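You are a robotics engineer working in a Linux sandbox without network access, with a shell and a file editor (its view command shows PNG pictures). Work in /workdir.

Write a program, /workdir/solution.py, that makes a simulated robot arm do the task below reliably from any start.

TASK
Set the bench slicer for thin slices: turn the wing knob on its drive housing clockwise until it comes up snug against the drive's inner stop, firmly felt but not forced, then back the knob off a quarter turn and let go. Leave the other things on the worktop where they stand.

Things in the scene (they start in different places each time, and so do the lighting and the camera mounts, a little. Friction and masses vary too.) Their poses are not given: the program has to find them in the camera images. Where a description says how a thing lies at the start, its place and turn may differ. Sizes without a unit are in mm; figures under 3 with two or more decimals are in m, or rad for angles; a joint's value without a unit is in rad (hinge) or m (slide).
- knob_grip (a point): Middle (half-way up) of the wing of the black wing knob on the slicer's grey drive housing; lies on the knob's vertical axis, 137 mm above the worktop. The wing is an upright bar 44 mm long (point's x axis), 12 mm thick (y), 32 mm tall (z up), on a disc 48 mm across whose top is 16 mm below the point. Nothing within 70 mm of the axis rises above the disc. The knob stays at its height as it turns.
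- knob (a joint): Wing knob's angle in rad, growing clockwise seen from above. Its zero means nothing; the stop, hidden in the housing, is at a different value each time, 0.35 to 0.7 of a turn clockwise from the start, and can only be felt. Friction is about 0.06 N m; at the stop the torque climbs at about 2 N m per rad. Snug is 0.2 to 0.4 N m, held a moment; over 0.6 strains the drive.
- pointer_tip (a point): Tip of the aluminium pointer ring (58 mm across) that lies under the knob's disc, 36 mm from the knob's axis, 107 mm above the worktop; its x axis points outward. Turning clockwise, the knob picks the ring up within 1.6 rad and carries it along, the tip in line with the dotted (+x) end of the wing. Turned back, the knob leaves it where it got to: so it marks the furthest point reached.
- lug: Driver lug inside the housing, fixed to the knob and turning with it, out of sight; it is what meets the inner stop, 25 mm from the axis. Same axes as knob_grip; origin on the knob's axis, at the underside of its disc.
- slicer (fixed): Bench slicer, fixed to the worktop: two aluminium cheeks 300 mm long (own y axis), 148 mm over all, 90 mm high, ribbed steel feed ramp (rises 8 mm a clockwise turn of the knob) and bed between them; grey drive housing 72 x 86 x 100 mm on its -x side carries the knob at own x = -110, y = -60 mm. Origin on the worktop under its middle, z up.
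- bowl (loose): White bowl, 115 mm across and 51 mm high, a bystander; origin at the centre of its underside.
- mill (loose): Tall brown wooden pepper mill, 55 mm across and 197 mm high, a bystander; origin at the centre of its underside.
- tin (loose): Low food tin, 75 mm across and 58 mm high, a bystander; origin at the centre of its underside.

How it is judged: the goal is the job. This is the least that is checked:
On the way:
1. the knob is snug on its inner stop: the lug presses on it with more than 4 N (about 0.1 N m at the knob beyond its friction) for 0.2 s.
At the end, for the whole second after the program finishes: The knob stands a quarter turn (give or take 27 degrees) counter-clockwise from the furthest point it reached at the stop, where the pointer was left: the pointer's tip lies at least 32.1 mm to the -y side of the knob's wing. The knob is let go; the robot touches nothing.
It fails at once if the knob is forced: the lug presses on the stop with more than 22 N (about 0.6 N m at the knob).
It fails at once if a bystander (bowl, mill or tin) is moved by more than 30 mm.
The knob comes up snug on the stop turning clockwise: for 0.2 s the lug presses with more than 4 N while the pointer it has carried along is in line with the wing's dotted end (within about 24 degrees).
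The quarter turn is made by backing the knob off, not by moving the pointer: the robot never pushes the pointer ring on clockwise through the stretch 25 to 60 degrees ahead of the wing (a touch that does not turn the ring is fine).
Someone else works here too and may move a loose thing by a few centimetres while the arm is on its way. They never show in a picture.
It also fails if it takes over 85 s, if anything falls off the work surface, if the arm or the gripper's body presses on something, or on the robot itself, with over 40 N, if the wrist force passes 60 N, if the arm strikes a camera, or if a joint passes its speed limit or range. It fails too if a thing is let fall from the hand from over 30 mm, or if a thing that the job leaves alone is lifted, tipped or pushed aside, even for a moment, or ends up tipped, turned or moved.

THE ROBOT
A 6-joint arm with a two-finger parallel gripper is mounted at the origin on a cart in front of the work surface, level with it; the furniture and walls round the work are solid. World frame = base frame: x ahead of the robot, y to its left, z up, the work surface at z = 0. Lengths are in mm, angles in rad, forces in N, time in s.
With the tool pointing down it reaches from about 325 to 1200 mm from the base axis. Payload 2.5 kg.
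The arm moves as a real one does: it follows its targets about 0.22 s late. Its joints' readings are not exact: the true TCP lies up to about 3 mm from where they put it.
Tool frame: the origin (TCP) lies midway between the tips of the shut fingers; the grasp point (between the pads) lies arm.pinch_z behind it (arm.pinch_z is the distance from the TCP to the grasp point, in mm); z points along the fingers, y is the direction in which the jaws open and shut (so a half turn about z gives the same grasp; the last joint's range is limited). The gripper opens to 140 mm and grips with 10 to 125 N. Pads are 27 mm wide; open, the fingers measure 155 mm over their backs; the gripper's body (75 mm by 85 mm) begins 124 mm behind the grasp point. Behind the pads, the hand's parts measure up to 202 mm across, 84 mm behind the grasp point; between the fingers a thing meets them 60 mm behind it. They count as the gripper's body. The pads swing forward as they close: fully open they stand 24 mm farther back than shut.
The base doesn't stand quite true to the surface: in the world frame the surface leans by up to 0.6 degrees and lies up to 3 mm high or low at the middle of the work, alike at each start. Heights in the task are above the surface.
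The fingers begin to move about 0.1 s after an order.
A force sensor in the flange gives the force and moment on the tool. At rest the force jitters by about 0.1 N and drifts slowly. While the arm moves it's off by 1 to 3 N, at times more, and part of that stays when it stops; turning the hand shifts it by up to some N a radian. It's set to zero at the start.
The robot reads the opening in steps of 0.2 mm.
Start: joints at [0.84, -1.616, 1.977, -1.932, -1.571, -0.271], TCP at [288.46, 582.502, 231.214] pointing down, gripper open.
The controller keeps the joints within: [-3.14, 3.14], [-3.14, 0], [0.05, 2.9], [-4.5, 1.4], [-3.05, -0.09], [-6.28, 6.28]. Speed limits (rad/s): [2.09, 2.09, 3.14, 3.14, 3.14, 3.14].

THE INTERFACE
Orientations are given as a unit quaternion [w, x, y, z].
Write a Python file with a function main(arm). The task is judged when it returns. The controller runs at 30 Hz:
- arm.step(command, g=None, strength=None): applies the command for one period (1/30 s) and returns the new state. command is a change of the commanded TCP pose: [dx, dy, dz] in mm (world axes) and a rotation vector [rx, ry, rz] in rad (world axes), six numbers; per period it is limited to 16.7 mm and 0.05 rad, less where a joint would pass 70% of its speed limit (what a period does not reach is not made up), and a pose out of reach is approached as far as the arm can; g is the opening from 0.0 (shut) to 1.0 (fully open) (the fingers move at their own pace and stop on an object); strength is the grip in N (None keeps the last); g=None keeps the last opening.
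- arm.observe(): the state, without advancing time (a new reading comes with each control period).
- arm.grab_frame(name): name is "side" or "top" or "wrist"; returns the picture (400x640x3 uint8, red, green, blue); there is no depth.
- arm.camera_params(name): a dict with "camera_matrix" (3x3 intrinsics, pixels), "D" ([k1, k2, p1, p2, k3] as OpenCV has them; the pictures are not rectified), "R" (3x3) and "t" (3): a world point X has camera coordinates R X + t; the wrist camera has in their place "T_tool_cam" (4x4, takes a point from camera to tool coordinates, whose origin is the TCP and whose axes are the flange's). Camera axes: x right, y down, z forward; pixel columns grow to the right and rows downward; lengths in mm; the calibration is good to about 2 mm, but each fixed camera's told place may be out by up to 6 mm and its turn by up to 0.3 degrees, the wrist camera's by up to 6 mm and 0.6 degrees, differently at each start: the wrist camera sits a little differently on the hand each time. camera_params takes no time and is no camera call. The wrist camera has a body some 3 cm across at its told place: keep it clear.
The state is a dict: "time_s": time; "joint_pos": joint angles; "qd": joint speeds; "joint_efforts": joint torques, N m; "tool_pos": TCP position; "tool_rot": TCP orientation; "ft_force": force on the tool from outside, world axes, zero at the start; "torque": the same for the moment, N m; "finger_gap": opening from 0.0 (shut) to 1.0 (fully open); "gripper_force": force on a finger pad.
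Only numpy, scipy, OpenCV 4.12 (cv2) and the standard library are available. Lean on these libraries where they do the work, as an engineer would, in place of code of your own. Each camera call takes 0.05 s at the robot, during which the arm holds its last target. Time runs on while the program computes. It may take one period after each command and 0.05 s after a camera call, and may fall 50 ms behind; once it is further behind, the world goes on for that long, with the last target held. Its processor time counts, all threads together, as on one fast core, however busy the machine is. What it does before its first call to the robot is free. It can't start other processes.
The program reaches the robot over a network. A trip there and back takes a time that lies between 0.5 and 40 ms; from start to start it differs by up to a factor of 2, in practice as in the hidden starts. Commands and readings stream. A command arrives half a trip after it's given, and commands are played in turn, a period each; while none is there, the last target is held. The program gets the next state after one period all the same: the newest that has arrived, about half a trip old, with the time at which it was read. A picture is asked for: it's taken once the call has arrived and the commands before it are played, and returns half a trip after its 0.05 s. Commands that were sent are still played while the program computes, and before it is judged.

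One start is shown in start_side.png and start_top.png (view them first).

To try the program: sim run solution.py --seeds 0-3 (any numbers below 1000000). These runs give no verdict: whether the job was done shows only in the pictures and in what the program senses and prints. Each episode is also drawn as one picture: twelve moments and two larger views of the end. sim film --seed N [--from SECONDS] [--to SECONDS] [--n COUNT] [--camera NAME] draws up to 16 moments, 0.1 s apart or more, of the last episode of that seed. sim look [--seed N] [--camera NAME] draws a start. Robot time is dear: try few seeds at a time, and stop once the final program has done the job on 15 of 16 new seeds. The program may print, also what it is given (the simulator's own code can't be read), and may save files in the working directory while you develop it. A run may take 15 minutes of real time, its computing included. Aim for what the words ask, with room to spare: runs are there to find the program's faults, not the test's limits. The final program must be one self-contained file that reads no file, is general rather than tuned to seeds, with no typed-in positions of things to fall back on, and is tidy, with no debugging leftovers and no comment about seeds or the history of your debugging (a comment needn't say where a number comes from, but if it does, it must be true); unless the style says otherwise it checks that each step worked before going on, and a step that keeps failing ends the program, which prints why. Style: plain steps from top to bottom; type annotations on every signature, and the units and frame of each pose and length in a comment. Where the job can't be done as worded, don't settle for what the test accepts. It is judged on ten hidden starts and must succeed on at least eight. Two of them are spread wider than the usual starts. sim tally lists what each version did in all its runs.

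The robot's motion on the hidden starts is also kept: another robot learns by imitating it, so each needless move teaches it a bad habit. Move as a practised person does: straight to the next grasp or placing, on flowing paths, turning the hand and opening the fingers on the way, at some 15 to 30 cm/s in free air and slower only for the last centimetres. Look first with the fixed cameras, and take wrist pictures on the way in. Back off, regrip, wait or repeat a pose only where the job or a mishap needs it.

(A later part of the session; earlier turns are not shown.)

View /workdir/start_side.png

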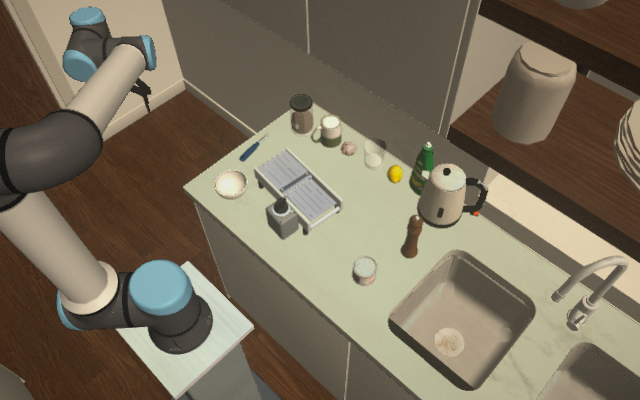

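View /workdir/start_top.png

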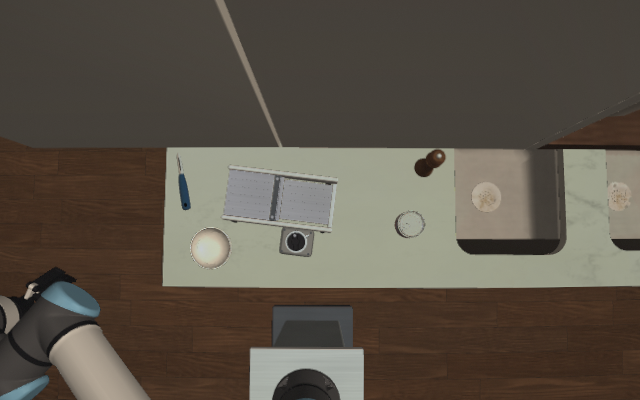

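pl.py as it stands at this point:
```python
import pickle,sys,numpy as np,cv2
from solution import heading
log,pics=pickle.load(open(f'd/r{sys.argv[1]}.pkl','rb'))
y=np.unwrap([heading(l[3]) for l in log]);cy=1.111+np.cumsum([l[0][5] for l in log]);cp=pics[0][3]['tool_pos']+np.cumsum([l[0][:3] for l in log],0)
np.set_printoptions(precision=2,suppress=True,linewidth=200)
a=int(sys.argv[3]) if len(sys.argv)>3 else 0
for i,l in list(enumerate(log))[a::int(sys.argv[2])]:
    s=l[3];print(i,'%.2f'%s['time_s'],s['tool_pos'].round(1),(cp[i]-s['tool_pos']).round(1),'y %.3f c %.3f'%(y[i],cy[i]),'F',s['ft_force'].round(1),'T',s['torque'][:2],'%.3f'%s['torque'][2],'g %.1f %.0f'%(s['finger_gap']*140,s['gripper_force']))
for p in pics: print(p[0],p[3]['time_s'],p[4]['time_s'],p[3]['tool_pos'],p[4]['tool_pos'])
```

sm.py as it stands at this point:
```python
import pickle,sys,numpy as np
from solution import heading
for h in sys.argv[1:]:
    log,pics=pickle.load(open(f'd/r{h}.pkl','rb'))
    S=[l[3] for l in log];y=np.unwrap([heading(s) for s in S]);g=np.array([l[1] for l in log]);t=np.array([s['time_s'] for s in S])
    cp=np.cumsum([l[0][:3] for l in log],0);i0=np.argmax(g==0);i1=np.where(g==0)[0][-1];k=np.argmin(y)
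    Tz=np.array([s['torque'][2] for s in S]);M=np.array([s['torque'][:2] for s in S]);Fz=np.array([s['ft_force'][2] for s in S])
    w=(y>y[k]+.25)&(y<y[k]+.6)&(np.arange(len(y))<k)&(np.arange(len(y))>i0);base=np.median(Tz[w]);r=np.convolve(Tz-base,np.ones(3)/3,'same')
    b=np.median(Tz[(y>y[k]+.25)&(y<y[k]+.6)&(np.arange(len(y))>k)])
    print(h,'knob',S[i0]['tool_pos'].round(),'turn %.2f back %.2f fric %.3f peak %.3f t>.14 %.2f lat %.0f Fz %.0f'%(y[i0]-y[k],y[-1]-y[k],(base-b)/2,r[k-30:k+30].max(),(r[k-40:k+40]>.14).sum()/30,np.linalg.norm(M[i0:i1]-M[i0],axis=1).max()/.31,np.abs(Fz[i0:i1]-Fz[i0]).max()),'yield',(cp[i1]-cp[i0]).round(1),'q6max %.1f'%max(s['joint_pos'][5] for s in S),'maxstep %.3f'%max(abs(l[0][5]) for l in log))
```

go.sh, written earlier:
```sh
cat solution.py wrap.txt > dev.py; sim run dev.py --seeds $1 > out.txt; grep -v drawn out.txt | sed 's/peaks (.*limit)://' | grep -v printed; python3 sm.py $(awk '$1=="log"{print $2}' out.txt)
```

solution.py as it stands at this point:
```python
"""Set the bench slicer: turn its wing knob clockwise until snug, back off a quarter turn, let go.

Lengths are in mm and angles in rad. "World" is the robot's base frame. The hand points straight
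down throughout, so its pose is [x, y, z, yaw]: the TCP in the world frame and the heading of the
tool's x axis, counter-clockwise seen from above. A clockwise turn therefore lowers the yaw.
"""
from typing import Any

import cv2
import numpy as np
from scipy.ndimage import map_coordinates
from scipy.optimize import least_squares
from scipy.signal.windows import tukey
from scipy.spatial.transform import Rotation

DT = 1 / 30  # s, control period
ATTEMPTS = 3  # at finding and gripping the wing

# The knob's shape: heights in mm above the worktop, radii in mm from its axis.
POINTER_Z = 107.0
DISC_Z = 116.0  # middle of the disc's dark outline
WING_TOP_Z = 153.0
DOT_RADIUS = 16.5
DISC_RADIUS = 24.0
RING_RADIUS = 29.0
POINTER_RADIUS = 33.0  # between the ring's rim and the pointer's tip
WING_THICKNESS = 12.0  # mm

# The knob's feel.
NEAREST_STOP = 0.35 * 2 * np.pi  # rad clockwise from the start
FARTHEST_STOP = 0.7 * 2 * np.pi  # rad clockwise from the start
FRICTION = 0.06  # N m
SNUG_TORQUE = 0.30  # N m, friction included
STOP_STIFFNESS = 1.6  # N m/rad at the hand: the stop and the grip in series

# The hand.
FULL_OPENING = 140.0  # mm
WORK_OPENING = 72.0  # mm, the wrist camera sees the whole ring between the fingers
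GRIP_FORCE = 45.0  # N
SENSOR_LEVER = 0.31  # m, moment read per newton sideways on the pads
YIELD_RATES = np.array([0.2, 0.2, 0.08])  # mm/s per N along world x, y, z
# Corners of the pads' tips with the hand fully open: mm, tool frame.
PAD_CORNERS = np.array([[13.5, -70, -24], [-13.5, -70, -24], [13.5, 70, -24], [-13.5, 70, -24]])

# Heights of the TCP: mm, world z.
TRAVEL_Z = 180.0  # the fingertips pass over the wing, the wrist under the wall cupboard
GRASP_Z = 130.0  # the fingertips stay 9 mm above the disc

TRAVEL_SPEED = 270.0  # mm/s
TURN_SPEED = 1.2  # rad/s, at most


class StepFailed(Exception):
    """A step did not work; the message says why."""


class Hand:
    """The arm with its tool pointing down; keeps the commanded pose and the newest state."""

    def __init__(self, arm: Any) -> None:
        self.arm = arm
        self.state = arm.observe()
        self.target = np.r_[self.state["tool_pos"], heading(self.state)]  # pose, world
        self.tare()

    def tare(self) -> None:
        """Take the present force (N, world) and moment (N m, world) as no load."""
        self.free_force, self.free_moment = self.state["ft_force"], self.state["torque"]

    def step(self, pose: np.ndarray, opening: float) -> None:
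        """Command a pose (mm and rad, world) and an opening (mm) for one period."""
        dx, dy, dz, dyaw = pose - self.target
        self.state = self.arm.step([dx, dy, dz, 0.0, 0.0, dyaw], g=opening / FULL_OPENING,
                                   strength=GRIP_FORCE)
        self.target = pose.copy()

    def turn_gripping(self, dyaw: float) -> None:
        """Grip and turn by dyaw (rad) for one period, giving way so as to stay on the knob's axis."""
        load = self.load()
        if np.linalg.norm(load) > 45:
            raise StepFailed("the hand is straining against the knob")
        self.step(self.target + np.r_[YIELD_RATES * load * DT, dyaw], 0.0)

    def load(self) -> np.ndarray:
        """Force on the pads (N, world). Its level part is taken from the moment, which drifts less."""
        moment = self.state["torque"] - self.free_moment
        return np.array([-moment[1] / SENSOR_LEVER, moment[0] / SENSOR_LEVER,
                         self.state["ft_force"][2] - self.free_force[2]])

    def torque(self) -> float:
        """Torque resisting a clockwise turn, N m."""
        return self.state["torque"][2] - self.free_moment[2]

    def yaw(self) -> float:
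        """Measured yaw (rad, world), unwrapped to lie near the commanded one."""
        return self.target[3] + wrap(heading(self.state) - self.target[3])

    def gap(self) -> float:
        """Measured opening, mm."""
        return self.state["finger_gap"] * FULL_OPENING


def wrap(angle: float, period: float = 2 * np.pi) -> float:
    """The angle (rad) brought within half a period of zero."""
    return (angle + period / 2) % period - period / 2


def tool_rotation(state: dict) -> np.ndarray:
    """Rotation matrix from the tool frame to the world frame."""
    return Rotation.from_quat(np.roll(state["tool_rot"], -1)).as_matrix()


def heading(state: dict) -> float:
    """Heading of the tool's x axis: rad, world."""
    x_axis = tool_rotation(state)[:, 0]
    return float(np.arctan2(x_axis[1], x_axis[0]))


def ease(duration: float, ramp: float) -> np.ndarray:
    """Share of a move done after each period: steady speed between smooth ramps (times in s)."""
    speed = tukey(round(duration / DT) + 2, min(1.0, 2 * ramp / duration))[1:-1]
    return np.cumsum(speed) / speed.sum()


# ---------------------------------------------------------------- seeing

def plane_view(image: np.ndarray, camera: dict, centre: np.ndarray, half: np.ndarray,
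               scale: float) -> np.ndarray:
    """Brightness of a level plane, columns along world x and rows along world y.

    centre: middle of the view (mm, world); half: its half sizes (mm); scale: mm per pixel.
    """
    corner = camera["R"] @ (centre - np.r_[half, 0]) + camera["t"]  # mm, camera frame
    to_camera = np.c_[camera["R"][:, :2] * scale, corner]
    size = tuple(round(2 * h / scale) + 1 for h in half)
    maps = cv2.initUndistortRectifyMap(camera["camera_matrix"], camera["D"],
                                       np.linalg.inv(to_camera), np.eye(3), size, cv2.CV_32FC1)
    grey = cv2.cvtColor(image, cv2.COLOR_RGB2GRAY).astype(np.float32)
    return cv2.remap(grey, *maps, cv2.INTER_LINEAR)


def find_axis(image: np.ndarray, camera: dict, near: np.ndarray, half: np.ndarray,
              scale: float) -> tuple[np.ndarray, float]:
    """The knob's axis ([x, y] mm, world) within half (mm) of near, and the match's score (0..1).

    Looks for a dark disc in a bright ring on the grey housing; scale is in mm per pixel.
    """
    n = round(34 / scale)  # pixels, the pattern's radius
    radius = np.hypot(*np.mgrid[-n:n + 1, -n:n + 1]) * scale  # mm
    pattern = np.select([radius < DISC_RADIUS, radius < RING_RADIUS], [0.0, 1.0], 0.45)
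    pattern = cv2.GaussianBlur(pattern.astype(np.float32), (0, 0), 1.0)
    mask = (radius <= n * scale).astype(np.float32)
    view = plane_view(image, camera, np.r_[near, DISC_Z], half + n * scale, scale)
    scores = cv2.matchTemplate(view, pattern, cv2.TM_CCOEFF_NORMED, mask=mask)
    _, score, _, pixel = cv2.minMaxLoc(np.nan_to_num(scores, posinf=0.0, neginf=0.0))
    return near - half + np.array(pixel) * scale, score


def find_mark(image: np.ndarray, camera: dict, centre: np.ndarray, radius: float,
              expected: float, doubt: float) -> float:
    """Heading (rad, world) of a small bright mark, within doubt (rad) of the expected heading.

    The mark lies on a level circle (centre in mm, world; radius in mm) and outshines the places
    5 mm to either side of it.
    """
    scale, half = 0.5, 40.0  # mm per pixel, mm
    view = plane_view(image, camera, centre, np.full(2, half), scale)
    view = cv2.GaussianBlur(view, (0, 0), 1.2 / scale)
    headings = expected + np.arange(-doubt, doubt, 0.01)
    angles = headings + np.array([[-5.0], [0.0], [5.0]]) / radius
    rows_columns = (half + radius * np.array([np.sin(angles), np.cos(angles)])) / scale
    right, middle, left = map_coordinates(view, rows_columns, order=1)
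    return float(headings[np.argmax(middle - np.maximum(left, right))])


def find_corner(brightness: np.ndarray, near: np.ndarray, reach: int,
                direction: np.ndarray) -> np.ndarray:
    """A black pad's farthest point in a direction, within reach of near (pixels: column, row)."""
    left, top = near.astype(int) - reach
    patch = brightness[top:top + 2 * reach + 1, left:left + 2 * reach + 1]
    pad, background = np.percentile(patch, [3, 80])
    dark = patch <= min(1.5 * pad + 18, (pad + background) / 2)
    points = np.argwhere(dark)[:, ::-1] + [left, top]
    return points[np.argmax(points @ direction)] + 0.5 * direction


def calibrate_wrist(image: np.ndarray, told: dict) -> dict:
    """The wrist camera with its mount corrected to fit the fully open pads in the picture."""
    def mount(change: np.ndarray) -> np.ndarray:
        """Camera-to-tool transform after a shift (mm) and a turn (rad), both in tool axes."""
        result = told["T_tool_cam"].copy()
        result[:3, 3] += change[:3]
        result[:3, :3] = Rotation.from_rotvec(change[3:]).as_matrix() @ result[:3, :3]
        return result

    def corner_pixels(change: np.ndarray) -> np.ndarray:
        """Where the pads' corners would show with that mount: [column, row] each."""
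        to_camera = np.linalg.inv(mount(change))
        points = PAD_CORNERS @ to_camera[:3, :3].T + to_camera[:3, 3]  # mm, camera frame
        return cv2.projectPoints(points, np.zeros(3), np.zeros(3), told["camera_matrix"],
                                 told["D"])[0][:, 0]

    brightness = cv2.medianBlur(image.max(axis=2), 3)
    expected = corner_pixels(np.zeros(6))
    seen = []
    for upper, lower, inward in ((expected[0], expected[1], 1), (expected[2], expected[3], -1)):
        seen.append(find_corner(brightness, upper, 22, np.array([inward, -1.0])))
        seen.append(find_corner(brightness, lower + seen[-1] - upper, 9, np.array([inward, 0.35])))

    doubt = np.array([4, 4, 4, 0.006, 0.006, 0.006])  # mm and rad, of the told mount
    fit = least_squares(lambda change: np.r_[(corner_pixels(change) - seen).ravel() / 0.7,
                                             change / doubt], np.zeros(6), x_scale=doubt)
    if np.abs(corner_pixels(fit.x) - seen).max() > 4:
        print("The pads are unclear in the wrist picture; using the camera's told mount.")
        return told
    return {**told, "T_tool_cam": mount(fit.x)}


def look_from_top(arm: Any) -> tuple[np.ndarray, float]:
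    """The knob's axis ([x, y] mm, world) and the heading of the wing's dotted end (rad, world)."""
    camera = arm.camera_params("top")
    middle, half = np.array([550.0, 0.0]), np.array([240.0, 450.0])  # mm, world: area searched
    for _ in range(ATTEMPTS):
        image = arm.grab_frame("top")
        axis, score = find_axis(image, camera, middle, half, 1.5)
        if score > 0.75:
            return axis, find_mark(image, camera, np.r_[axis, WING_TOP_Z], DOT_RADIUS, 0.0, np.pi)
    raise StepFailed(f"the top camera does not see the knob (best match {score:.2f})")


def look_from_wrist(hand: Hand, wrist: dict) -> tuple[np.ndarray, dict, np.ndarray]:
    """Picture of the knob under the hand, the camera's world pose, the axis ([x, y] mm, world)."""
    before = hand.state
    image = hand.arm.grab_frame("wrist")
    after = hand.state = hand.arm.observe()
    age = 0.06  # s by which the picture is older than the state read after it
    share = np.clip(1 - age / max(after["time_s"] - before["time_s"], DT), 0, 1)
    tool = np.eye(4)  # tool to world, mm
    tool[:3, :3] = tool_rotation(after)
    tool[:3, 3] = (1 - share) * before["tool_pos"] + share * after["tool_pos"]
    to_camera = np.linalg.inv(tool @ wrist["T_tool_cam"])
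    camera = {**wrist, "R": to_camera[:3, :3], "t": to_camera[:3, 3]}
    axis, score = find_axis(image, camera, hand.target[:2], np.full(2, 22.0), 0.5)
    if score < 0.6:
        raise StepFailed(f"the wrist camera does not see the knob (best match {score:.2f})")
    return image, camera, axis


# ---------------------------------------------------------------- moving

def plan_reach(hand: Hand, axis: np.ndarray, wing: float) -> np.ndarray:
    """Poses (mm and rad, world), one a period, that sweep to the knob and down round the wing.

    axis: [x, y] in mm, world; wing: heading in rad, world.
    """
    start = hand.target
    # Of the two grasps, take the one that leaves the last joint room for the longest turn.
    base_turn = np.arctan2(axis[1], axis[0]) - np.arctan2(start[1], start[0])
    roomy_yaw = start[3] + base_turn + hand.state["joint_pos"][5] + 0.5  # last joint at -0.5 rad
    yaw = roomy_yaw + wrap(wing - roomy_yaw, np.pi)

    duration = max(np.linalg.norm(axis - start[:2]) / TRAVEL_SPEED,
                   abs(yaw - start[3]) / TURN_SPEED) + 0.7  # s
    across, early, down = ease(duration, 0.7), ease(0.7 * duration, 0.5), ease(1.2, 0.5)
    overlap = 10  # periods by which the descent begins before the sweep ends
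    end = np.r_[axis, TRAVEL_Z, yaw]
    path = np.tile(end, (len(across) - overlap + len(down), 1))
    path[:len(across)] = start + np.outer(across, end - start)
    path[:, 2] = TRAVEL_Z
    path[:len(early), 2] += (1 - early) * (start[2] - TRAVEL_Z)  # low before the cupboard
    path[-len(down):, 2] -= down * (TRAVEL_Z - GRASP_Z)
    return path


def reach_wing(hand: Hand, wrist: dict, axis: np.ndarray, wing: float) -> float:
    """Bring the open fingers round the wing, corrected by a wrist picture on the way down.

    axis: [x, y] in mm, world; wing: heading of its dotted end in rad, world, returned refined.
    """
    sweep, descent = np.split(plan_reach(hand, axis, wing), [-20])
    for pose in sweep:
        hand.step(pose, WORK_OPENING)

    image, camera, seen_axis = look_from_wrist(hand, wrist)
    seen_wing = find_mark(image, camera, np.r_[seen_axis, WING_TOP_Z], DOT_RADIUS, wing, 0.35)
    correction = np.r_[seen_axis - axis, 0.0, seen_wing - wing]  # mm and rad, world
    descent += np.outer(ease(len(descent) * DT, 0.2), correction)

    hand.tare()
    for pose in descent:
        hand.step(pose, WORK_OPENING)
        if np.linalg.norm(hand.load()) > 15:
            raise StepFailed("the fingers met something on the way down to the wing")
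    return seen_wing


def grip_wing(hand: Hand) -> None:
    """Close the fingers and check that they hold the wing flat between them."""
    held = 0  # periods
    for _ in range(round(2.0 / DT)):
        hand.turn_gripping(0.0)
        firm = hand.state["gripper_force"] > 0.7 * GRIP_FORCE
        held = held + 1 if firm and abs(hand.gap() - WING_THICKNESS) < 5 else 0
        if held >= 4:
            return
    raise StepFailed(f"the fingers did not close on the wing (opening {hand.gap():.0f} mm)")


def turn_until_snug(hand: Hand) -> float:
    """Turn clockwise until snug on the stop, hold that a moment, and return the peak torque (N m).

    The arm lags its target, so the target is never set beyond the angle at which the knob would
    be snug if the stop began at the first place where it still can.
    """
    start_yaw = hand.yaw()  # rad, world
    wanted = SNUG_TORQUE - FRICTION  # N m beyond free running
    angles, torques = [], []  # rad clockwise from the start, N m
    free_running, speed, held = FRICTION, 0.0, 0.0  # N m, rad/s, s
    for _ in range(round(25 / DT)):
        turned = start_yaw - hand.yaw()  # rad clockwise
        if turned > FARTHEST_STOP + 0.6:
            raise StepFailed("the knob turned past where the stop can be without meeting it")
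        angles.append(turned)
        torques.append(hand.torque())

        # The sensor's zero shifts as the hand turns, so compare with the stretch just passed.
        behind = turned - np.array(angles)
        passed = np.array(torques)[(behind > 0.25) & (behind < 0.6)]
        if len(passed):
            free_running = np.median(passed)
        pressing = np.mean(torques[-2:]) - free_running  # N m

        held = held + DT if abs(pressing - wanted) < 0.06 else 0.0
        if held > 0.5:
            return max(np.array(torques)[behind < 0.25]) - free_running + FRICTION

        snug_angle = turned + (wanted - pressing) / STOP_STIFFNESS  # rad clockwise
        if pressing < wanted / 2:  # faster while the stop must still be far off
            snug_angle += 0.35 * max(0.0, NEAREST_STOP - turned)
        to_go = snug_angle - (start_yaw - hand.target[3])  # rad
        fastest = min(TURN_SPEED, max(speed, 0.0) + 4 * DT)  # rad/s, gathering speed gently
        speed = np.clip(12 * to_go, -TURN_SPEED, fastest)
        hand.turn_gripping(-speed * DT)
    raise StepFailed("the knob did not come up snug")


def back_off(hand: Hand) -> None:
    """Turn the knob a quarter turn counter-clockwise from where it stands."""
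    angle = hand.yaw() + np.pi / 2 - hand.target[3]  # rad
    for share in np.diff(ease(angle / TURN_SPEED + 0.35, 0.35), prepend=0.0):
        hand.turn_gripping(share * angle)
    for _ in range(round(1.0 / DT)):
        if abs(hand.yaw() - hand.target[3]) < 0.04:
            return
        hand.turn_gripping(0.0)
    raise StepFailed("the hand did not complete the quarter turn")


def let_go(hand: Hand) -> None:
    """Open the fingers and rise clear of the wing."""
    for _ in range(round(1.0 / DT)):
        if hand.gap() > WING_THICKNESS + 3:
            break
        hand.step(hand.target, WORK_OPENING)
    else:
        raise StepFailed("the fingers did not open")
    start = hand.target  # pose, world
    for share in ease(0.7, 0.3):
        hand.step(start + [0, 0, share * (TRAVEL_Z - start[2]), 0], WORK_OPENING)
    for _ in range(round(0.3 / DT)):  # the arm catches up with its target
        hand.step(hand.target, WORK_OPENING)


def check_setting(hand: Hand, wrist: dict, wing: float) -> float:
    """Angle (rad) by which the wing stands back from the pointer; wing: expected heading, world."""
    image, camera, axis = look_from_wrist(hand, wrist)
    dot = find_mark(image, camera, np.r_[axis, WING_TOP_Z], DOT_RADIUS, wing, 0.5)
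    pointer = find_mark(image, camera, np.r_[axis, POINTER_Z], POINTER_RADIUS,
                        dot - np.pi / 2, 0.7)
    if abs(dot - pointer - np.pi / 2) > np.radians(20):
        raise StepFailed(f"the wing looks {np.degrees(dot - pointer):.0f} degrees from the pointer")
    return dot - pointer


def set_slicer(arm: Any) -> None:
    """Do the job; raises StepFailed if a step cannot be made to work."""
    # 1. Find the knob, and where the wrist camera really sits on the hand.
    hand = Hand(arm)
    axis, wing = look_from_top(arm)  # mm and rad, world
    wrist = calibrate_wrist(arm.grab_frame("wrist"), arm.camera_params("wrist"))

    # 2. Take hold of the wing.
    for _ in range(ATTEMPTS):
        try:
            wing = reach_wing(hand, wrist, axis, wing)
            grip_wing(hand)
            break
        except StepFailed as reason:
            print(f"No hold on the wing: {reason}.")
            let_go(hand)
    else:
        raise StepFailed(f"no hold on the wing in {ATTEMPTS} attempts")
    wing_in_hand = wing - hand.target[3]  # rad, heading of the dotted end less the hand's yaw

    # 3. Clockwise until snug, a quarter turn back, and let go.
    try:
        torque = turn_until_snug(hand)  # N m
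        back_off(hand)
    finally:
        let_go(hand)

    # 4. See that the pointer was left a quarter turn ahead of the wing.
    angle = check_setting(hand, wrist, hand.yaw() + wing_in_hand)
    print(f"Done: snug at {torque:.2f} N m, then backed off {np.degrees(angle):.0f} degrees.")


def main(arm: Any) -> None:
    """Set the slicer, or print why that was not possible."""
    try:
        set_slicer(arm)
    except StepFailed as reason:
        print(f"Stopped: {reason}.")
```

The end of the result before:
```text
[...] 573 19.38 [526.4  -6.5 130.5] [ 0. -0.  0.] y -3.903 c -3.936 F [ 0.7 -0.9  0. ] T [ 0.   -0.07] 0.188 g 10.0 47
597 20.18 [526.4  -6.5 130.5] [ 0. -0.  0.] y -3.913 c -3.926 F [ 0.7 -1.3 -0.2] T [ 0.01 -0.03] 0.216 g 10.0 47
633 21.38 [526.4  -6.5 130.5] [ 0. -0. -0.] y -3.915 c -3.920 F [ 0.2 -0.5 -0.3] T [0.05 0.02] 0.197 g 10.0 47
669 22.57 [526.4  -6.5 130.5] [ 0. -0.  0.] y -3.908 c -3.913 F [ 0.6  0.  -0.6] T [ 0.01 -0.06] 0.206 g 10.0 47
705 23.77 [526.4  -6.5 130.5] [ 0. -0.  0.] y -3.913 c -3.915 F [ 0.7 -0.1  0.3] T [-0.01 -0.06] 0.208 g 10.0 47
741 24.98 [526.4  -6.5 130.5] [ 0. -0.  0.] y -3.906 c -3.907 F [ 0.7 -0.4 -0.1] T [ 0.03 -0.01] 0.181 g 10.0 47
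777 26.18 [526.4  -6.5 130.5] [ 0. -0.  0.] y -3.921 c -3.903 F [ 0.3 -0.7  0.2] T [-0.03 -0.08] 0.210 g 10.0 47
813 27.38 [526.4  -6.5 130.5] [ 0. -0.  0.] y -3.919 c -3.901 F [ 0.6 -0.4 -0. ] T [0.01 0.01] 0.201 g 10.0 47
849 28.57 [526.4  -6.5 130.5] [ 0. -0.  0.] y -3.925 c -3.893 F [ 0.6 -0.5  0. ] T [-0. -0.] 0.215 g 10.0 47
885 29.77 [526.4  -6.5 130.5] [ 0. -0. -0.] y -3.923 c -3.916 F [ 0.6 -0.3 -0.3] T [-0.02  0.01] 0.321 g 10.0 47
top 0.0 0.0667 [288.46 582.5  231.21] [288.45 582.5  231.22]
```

```bash
cd /workdir; python3 - <<'E'
s=open('solution.py').read()
s=s.replace('''held + DT if abs(pressing - wanted) < 0.06 else 0.0''','''held + DT if -0.06 < pressing - wanted < 0.1 else 0.0''')
s=s.replace('''        fastest = min(''','''        if to_go < 0:  # ease back only if too tight: small reversals flip the friction and hunt
            to_go = min(0.0, to_go + 0.05)
        fastest = min(''')
open('solution.py','w').write(s)
E
bash go.sh 24,95,68,51; python3 pl.py 190050 3 295 | head -20
```

```text
seed 24: ran (15.52 s)
   {'wrist_N': 10.27, 'joint_speed': 0.38}
    Done: snug at 0.33 N m, then backed off 90 degrees.
    log 190050
seed 95: ran (13.32 s, 0.05 s of it while the program computed)
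   {'wrist_N': 8.67, 'joint_speed': 0.38}
    Done: snug at 0.32 N m, then backed off 91 degrees.
    log 185679
seed 68: ran (14.63 s)
   {'wrist_N': 14.52, 'joint_speed': 0.38}
    Done: snug at 0.31 N m, then backed off 91 degrees.
    log 191745
seed 51: ran (14.7 s)
   {'wrist_N': 11.29, 'joint_speed': 0.38}
    Done: snug at 0.31 N m, then backed off 89 degrees.
    log 185421
4 run
190050 knob [525.  -4. 134.] turn 3.74 back 1.57 fric 0.079 peak 0.258 t>.14 0.83 lat 8 Fz 14 yield [1.  0.2 0.5] q6max 3.5 maxstep 0.040
185679 knob [551. -27. 134.] turn 2.88 back 1.57 fric 0.074 peak 0.262 t>.14 0.80 lat 9 Fz 13 yield [1.7 0.7 0.8] q6max 2.8 maxstep 0.040
191745 knob [ 409. -103.  134.] turn 3.29 back 1.57 fric 0.076 peak 0.245 t>.14 0.83 lat 14 Fz 22 yield [0.2 0.5 0.5] q6max 2.6 maxstep 0.040
185421 knob [ 478. -144.  134.] turn 3.18 back 1.57 fric 0.072 peak 0.253 t>.14 0.83 lat 7 Fz 17 yield [1.1 0.9 0.6] q6max 2.7 maxstep 0.040
295 10.11 [526.4  -6.5 130.5] [-0. -0. -0.] y -3.660 c -3.763 F [ 0.  -2.7  0.1] T [-0.34  0.12] 0.029 g 10.0 47
298 10.21 [526.4  -6.5 130.5] [-0. -0. -0.] y -3.701 c -3.813 F [-0.9 -2.4  1.4] T [-0.35  0.14] 0.030 g 10.0 47
301 10.31 [526.4  -6.5 130.5] [-0. -0. -0.] y -3.745 c -3.852 F [-1.  -1.5  0.5] T [-0.3   0.11] 0.095 g 10.0 47
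304 10.41 [526.4  -6.5 130.5] [-0. -0. -0.] y -3.789 c -3.868 F [ 0.5 -1.4 -0.3] T [-0.25  0.04] 0.169 g 10.0 47
307 10.51 [526.4  -6.5 130.5] [-0. -0. -0.] y -3.825 c -3.878 F [ 0.1 -1.8 -0.2] T [-0.21  0.  ] 0.195 g 10.0 47
310 10.61 [526.4  -6.5 130.5] [-0. -0. -0.] y -3.849 c -3.881 F [ 0.3 -1.2  0.3] T [-0.18 -0.07] 0.231 g 10.0 47
313 10.71 [526.4  -6.5 130.5] [-0. -0. -0.] y -3.865 c -3.882 F [ 0.5 -1.6 -0.3] T [-0.14 -0.08] 0.252 g 10.0 47
316 10.81 [526.4  -6.5 130.5] [-0. -0. -0.] y -3.874 c -3.885 F [ 1.1 -1.2  0.5] T [-0.09 -0.08] 0.270 g 10.0 47
319 10.91 [526.4  -6.5 130.5] [-0. -0. -0.] y -3.879 c -3.885 F [ 1.  -0.7  0.3] T [-0.07 -0.07] 0.307 g 10.0 47
322 11.01 [526.4  -6.5 130.5] [ 0. -0.  0.] y -3.882 c -3.885 F [ 0.7 -0.4  0.2] T [-0.05 -0.05] 0.298 g 10.0 47
325 11.11 [526.4  -6.5 130.5] [ 0. -0. -0.] y -3.884 c -3.885 F [ 0.9 -0.2  0.1] T [-0.04 -0.04] 0.302 g 10.0 47
328 11.21 [526.4  -6.5 130.5] [-0. -0. -0.] y -3.885 c -3.874 F [ 0.7 -0.3  0.1] T [-0.02 -0.04] 0.296 g 10.0 47
331 11.31 [526.4  -6.5 130.5] [-0. -0. -0.] y -3.883 c -3.822 F [ 0.7 -0.9  0.3] T [-0.01 -0.04] 0.164 g 10.0 47
334 11.41 [526.4  -6.5 130.5] [ 0. -0.  0.] y -3.867 c -3.724 F [ 0.5 -0.6  0.3] T [ 0.01 -0.05] 0.119 g 10.0 47
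337 11.51 [526.4  -6.5 130.5] [ 0. -0.  0.] y -3.822 c -3.607 F [ 0.5 -1.   0.3] T [ 0.04 -0.  ] 0.053 g 10.0 47
340 11.61 [526.4  -6.5 130.5] [ 0. -0.  0.] y -3.746 c -3.490 F [-0.9 -1.  -0.1] T [0.06 0.02] -0.068 g 10.0 47
343 11.71 [526.4  -6.5 130.5] [ 0. -0.  0.] y -3.648 c -3.373 F [ 1.2 -0.7 -0.1] T [ 0.19 -0.12] -0.104 g 10.0 47
346 11.81 [526.4  -6.5 130.5] [-0.  -0.1  0. ] y -3.540 c -3.255 F [ 2.  -1.8 -0.7] T [ 0.34 -0.26] -0.117 g 10.0 47
349 11.91 [526.5  -6.4 130.5] [-0.  -0.1  0. ] y -3.427 c -3.138 F [ 2.6  0.  -0.2] T [ 0.49 -0.41] -0.105 g 10.0 47
352 12.01 [526.5  -6.4 130.5] [ 0.  -0.1  0. ] y -3.311 c -3.021 F [ 2.2  0.8 -0.3] T [ 0.69 -0.42] -0.095 g 10.0 47
```

```bash
cd /workdir; python3 - <<'E'
s=open('solution.py').read()
s=s.replace('"""Grip and turn by dyaw (rad) for one period, giving way so as to stay on the knob\'s axis."""','"""Grip and turn by dyaw (rad) for one period, giving way to stay on the knob\'s axis."""')
s=s.replace('"""Force on the pads (N, world). Its level part is taken from the moment, which drifts less."""','"""Force on the pads (N, world); the level part comes from the moment, which drifts less."""')
s=s.replace("    start = hand.target\n    # Of","    start = hand.target  # pose, world\n    # Of")
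s=s.replace("    end = np.r_[axis, TRAVEL_Z, yaw]\n","    end = np.r_[axis, TRAVEL_Z, yaw]  # pose over the knob, world\n")
s=s.replace("        load = self.load()\n","        load = self.load()  # N, world\n")
open('solution.py','w').write(s)
E
awk 'length>100' solution.py; sed -n '/^def turn_until/,/^def back_off/p' solution.py
sed 's/im=arm.grab_frame(n);/im=arm.grab_frame(n)*np.uint8(len(s.pics)!=2);/' wrap.txt | cat solution.py - > dev.py; sim run dev.py --seeds 5
```

```text
def turn_until_snug(hand: Hand) -> float:
    """Turn clockwise until snug on the stop, hold that a moment, and return the peak torque (N m).

    The arm lags its target, so the target is never set beyond the angle at which the knob would
    be snug if the stop began at the first place where it still can.
    """
    start_yaw = hand.yaw()  # rad, world
    wanted = SNUG_TORQUE - FRICTION  # N m beyond free running
    angles, torques = [], []  # rad clockwise from the start, N m
    free_running, speed, held = FRICTION, 0.0, 0.0  # N m, rad/s, s
    for _ in range(round(25 / DT)):
        turned = start_yaw - hand.yaw()  # rad clockwise
        if turned > FARTHEST_STOP + 0.6:
            raise StepFailed("the knob turned past where the stop can be without meeting it")
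        angles.append(turned)
        torques.append(hand.torque())

        # The sensor's zero shifts as the hand turns, so compare with the stretch just passed.
        behind = turned - np.array(angles)
        passed = np.array(torques)[(behind > 0.25) & (behind < 0.6)]
        if len(passed):
            free_running = np.median(passed)
        pressing = np.mean(torques[-2:]) - free_running  # N m

        held = held + DT if -0.06 < pressing - wanted < 0.1 else 0.0
        if held > 0.5:
            return max(np.array(torques)[behind < 0.25]) - free_running + FRICTION

        snug_angle = turned + (wanted - pressing) / STOP_STIFFNESS  # rad clockwise
        if pressing < wanted / 2:  # faster while the stop must still be far off
            snug_angle += 0.35 * max(0.0, NEAREST_STOP - turned)
        to_go = snug_angle - (start_yaw - hand.target[3])  # rad
        if to_go < 0:  # ease back only if too tight: small reversals flip the friction and hunt
            to_go = min(0.0, to_go + 0.05)
        fastest = min(TURN_SPEED, max(speed, 0.0) + 4 * DT)  # rad/s, gathering speed gently
        speed = np.clip(12 * to_go, -TURN_SPEED, fastest)
        hand.turn_gripping(-speed * DT)
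    raise StepFailed("the knob did not come up snug")


def back_off(hand: Hand) -> None:
seed 5: ran (19.52 s)
  peaks (forces smoothed over 0.04 s; joint_speed as a share of its limit): {'wrist_N': 14.01, 'joint_speed': 0.38}
  printed:
    No hold on the wing: the wrist camera does not see the knob (best match 0.00).
    Done: snug at 0.29 N m, then backed off 76 degrees.
    log 192118
seed 5 drawn, picture: /workdir/pics/film_21_5.png
1 run
```

```bash
cd /workdir; python3 sm.py 192118; cat > v9.py <<'E'
from solution import *
import pickle,glob
def cam(w,st):
    t=np.eye(4);t[:3,:3]=tool_rotation(st);t[:3,3]=st['tool_pos'];c=np.linalg.inv(t@w['T_tool_cam']);return {**w,'R':c[:3,:3],'t':c[:3,3]}
r=[]
for f in ['d/r192118.pkl']+[g for g in glob.glob('d/r*.pkl') if '192118' not in g][:11]:
    log,pics=pickle.load(open(f,'rb'));w=calibrate_wrist(pics[1][1],pics[1][2]);p=pics[-1];c=cam(w,p[4]);im=p[1]
    a,s=find_axis(im,c,p[4]['tool_pos'][:2],np.full(2,22.),.5);y=heading(p[4])
    d=find_mark(im,c,np.r_[a,153],16.5,y,.5);q=find_mark(im,c,np.r_[a,107],POINTER_RADIUS,d-np.pi/2,.7)
    print(f,round(s,2),np.degrees([d-y,d-q]).round())
    v=np.dstack([plane_view(np.repeat(im[...,k:k+1],3,2),c,np.r_[a,107],np.full(2,50.),.25)[:400,:400] for k in (2,1,0)]).astype('u1')
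    cv2.circle(v,(200,200),int(POINTER_RADIUS*4),(0,255,0),1);cv2.circle(v,(int(200+132*np.cos(q)),int(200+132*np.sin(q))),3,(0,0,255),-1);r.append(v)
r+=[r[0]*0]*(12-len(r))
cv2.imwrite('d/a.png',np.vstack([np.hstack(r[i:i+4]) for i in range(0,12,4)]))
E
python3 v9.py
```

View /workdir/d/a.png

```text
192118 knob [432. -36. 134.] turn 4.25 back 1.57 fric 0.081 peak 0.232 t>.14 0.83 lat 10 Fz 21 yield [2.  0.9 0.6] q6max 3.6 maxstep 0.040
d/r192118.pkl 0.78 [-1. 76.]
d/r185421.pkl 0.78 [-1. 89.]
d/r191745.pkl 0.82 [ 0. 91.]
d/r190050.pkl 0.79 [-1. 89.]
d/r188199.pkl 0.82 [ 1. 95.]
d/r191672.pkl 0.78 [-1. 93.]
d/r191249.pkl 0.82 [-1. 90.]
d/r193081.pkl 0.8 [-1. 93.]
d/r191003.pkl 0.78 [-1. 90.]
d/r185679.pkl 0.78 [ 0. 90.]
d/r189372.pkl 0.77 [ 0. 91.]
```

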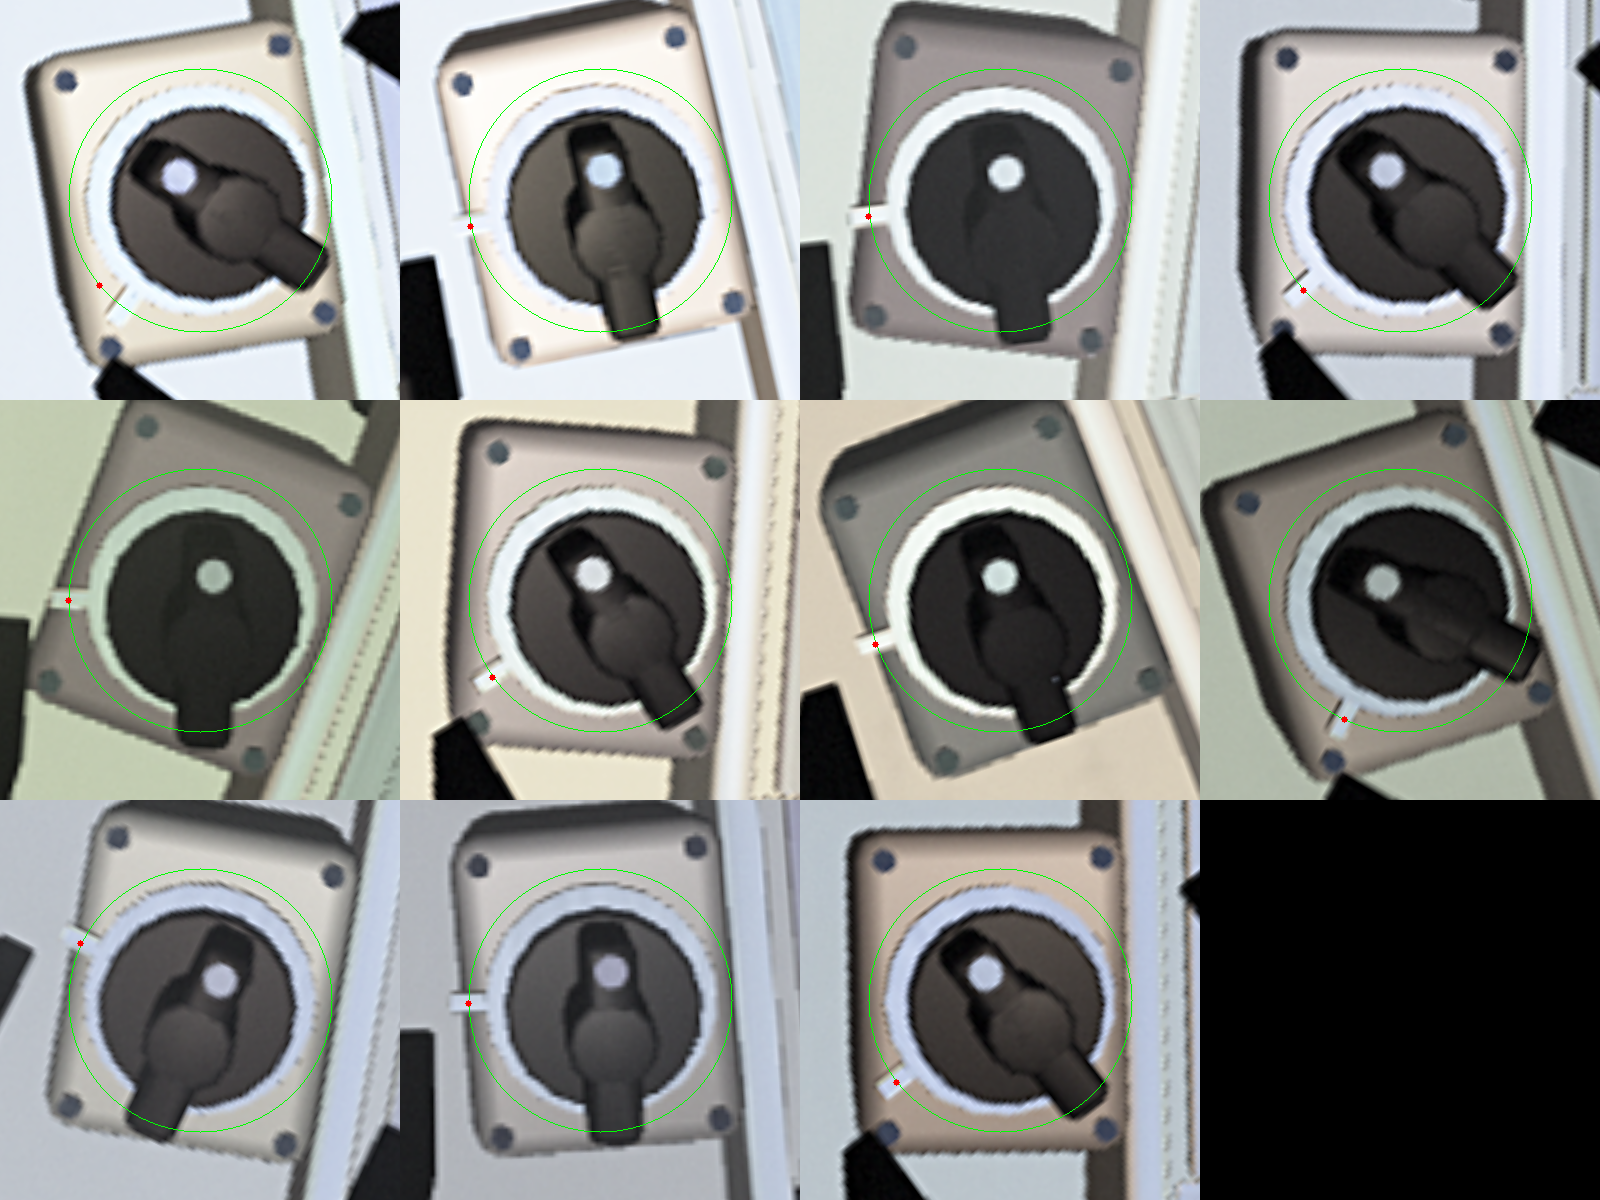

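```bash
cd /workdir; python3 - <<'E'
s=open('solution.py').read()
s=s.replace('''    grey = cv2.cvtColor(image, cv2.COLOR_RGB2GRAY).astype(np.float32)
    return cv2.remap(grey, *maps''','''    blue = image[:, :, 2].astype(np.float32)  # tells the aluminium from the housing even in glare
    return cv2.remap(blue, *maps''')
open('solution.py','w').write(s)
E
python3 v9.py; python3 v8.py | tail -2
```

```text
d/r192118.pkl 0.78 [-1. 91.]
d/r185421.pkl 0.79 [-1. 89.]
d/r191745.pkl 0.82 [ 0. 91.]
d/r190050.pkl 0.8 [-1. 89.]
d/r188199.pkl 0.82 [ 1. 95.]
d/r191672.pkl 0.78 [ 0. 93.]
d/r191249.pkl 0.82 [-1. 90.]
d/r193081.pkl 0.8 [-1. 93.]
d/r191003.pkl 0.81 [ 0. 91.]
d/r185679.pkl 0.79 [ 0. 90.]
d/r189372.pkl 0.78 [ 1. 92.]
[   0.87    0.61   -0.66  400.   -175.5 ] [  0.96   0.71   0.56 611.5  159.  ] [0.87 0.89 0.9  0.9  0.9  0.9 ] 0.2023596167564392
[61  1 37 43] [68 75] [95 61 78 31]
```

```bash
cd /workdir; sim run solution.py --seeds 1000-1007 | sed 's/peaks (.*limit)://' | grep -v printed
```

```text
seed 1000: ran (13.77 s)
   {'wrist_N': 12.39, 'joint_speed': 0.38}
    Done: snug at 0.34 N m, then backed off 90 degrees.
seed 1001: ran (16.86 s)
   {'wrist_N': 15.86, 'joint_speed': 0.38}
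    Done: snug at 0.32 N m, then backed off 91 degrees.
seed 1002: ran (15.9 s)
   {'wrist_N': 12.57, 'joint_speed': 0.38}
    Done: snug at 0.30 N m, then backed off 90 degrees.
seed 1003: ran (13.87 s)
   {'wrist_N': 9.36, 'joint_speed': 0.38}
    Done: snug at 0.32 N m, then backed off 88 degrees.
seed 1004: ran (14.99 s)
   {'wrist_N': 10.47, 'joint_speed': 0.38}
    Done: snug at 0.30 N m, then backed off 90 degrees.
seed 1005: ran (14.33 s)
   {'wrist_N': 10.66, 'joint_speed': 0.38}
    Done: snug at 0.31 N m, then backed off 89 degrees.
seed 1006: ran (15.0 s)
   {'wrist_N': 10.76, 'joint_speed': 0.38}
    Done: snug at 0.31 N m, then backed off 90 degrees.
seed 1007: ran (15.57 s)
   {'wrist_N': 11.92, 'joint_speed': 0.38}
    Done: snug at 0.36 N m, then backed off 89 degrees.
seed 1000 drawn, picture: /workdir/pics/film_29_1000.png
seed 1001 drawn, picture: /workdir/pics/film_29_1001.png
seed 1002 drawn, picture: /workdir/pics/film_29_1002.png
seed 1003 drawn, picture: /workdir/pics/film_29_1003.png
seed 1004 drawn, picture: /workdir/pics/film_29_1004.png
seed 1005 drawn, picture: /workdir/pics/film_29_1005.png
seed 1006 drawn, picture: /workdir/pics/film_29_1006.png
seed 1007 drawn, picture: /workdir/pics/film_29_1007.png
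8 run
```

```bash
cd /workdir; sim run solution.py --seeds 1008-1015 | sed 's/peaks (.*limit)://' | grep -v 'printed\|drawn'; sim tally
```

View /workdir/pics/film_29_1007.png

```text
seed 1008: ran (17.27 s)
   {'wrist_N': 13.76, 'joint_speed': 0.38}
    Done: snug at 0.30 N m, then backed off 90 degrees.
seed 1009: ran (15.9 s)
   {'wrist_N': 16.0, 'joint_speed': 0.38}
    Done: snug at 0.32 N m, then backed off 92 degrees.
seed 1010: ran (15.07 s)
   {'wrist_N': 17.69, 'joint_speed': 0.38}
    Done: snug at 0.32 N m, then backed off 91 degrees.
seed 1011: ran (12.85 s)
   {'wrist_N': 10.2, 'joint_speed': 0.38}
    Done: snug at 0.31 N m, then backed off 92 degrees.
seed 1012: ran (15.02 s)
   {'wrist_N': 13.01, 'joint_speed': 0.38}
    Done: snug at 0.32 N m, then backed off 89 degrees.
seed 1013: ran (14.19 s)
   {'wrist_N': 12.45, 'joint_speed': 0.38}
    Done: snug at 0.31 N m, then backed off 90 degrees.
seed 1014: ran (15.37 s)
   {'wrist_N': 10.28, 'joint_speed': 0.38}
    Done: snug at 0.29 N m, then backed off 89 degrees.
seed 1015: ran (14.78 s)
   {'wrist_N': 13.04, 'joint_speed': 0.38}
    Done: snug at 0.31 N m, then backed off 88 degrees.
8 run
version 1, probe.py: 8 runs, on seeds 0-7; peak wrist force 0 N, highest fall 0 mm, largest shift of a thing to be left alone 0 mm
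version 2, dev.py: 2 runs, on seeds 0-1; peak wrist force 42 N, highest fall 0 mm, largest shift of a thing to be left alone 0 mm
version 3, dev.py: 3 runs, on seeds 1-3; peak wrist force 13 N, highest fall 0 mm, largest shift of a thing to be left alone 0 mm
version 4, dev.py: 3 runs, on seeds 24,31,61; peak wrist force 12 N, highest fall 0 mm, largest shift of a thing to be left alone 0 mm
version 5, dev.py: 4 runs, on seeds 24,51,68,95; peak wrist force 14 N, highest fall 0 mm, largest shift of a thing to be left alone 0 mm
version 6, dev.py: 1 runs, on seeds 5; peak wrist force 14 N, highest fall 0 mm, largest shift of a thing to be left alone 0 mm
version 7, solution.py as it stands: 16 runs, on seeds 1000-1015; peak wrist force 18 N, highest fall 0 mm, largest shift of a thing to be left alone 0 mm
```

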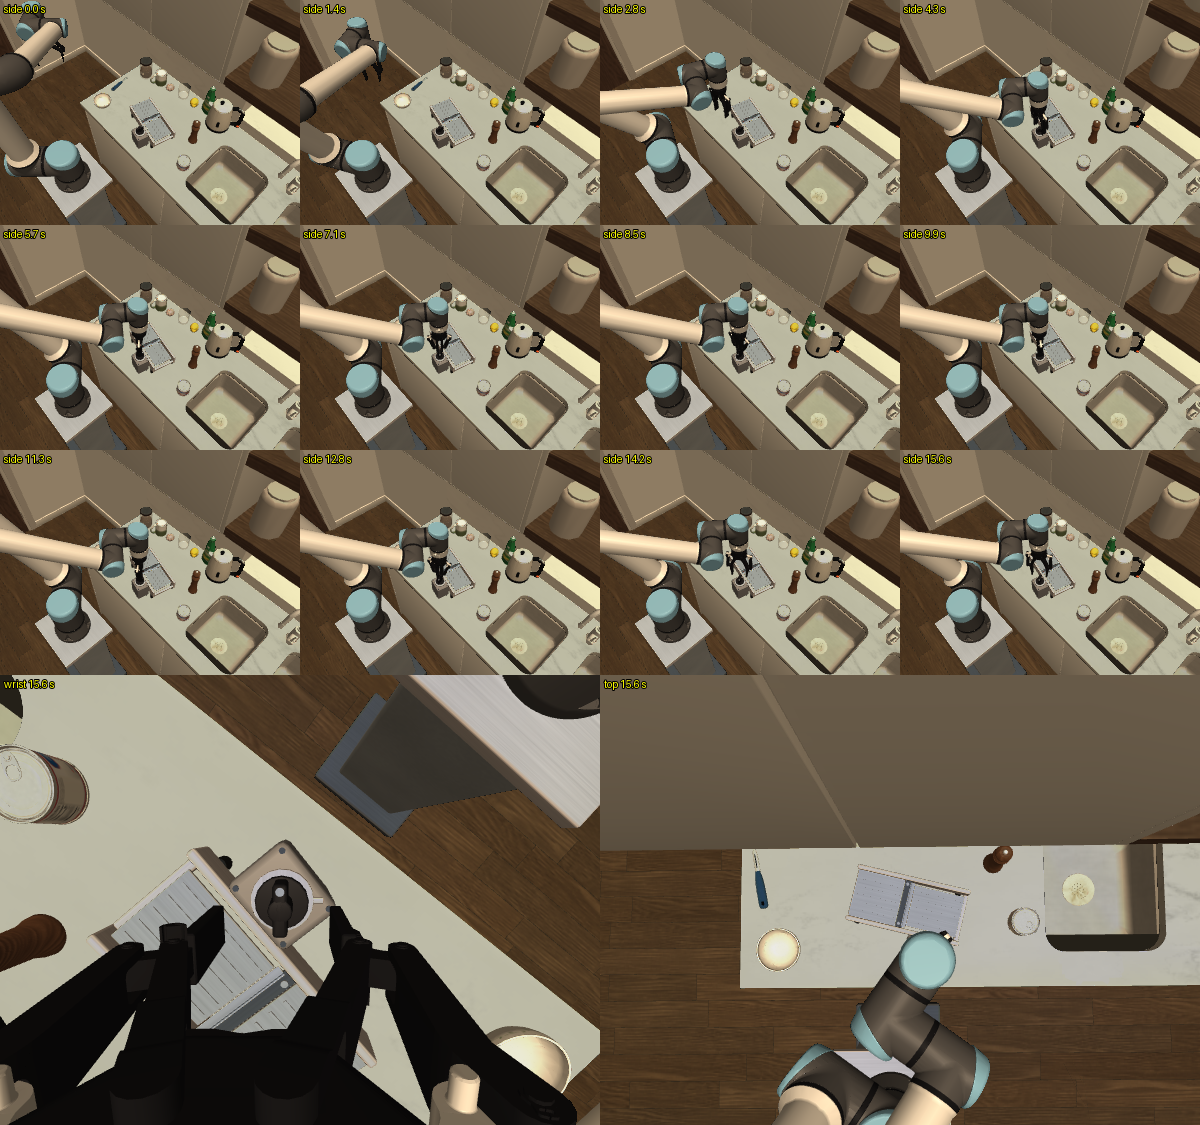

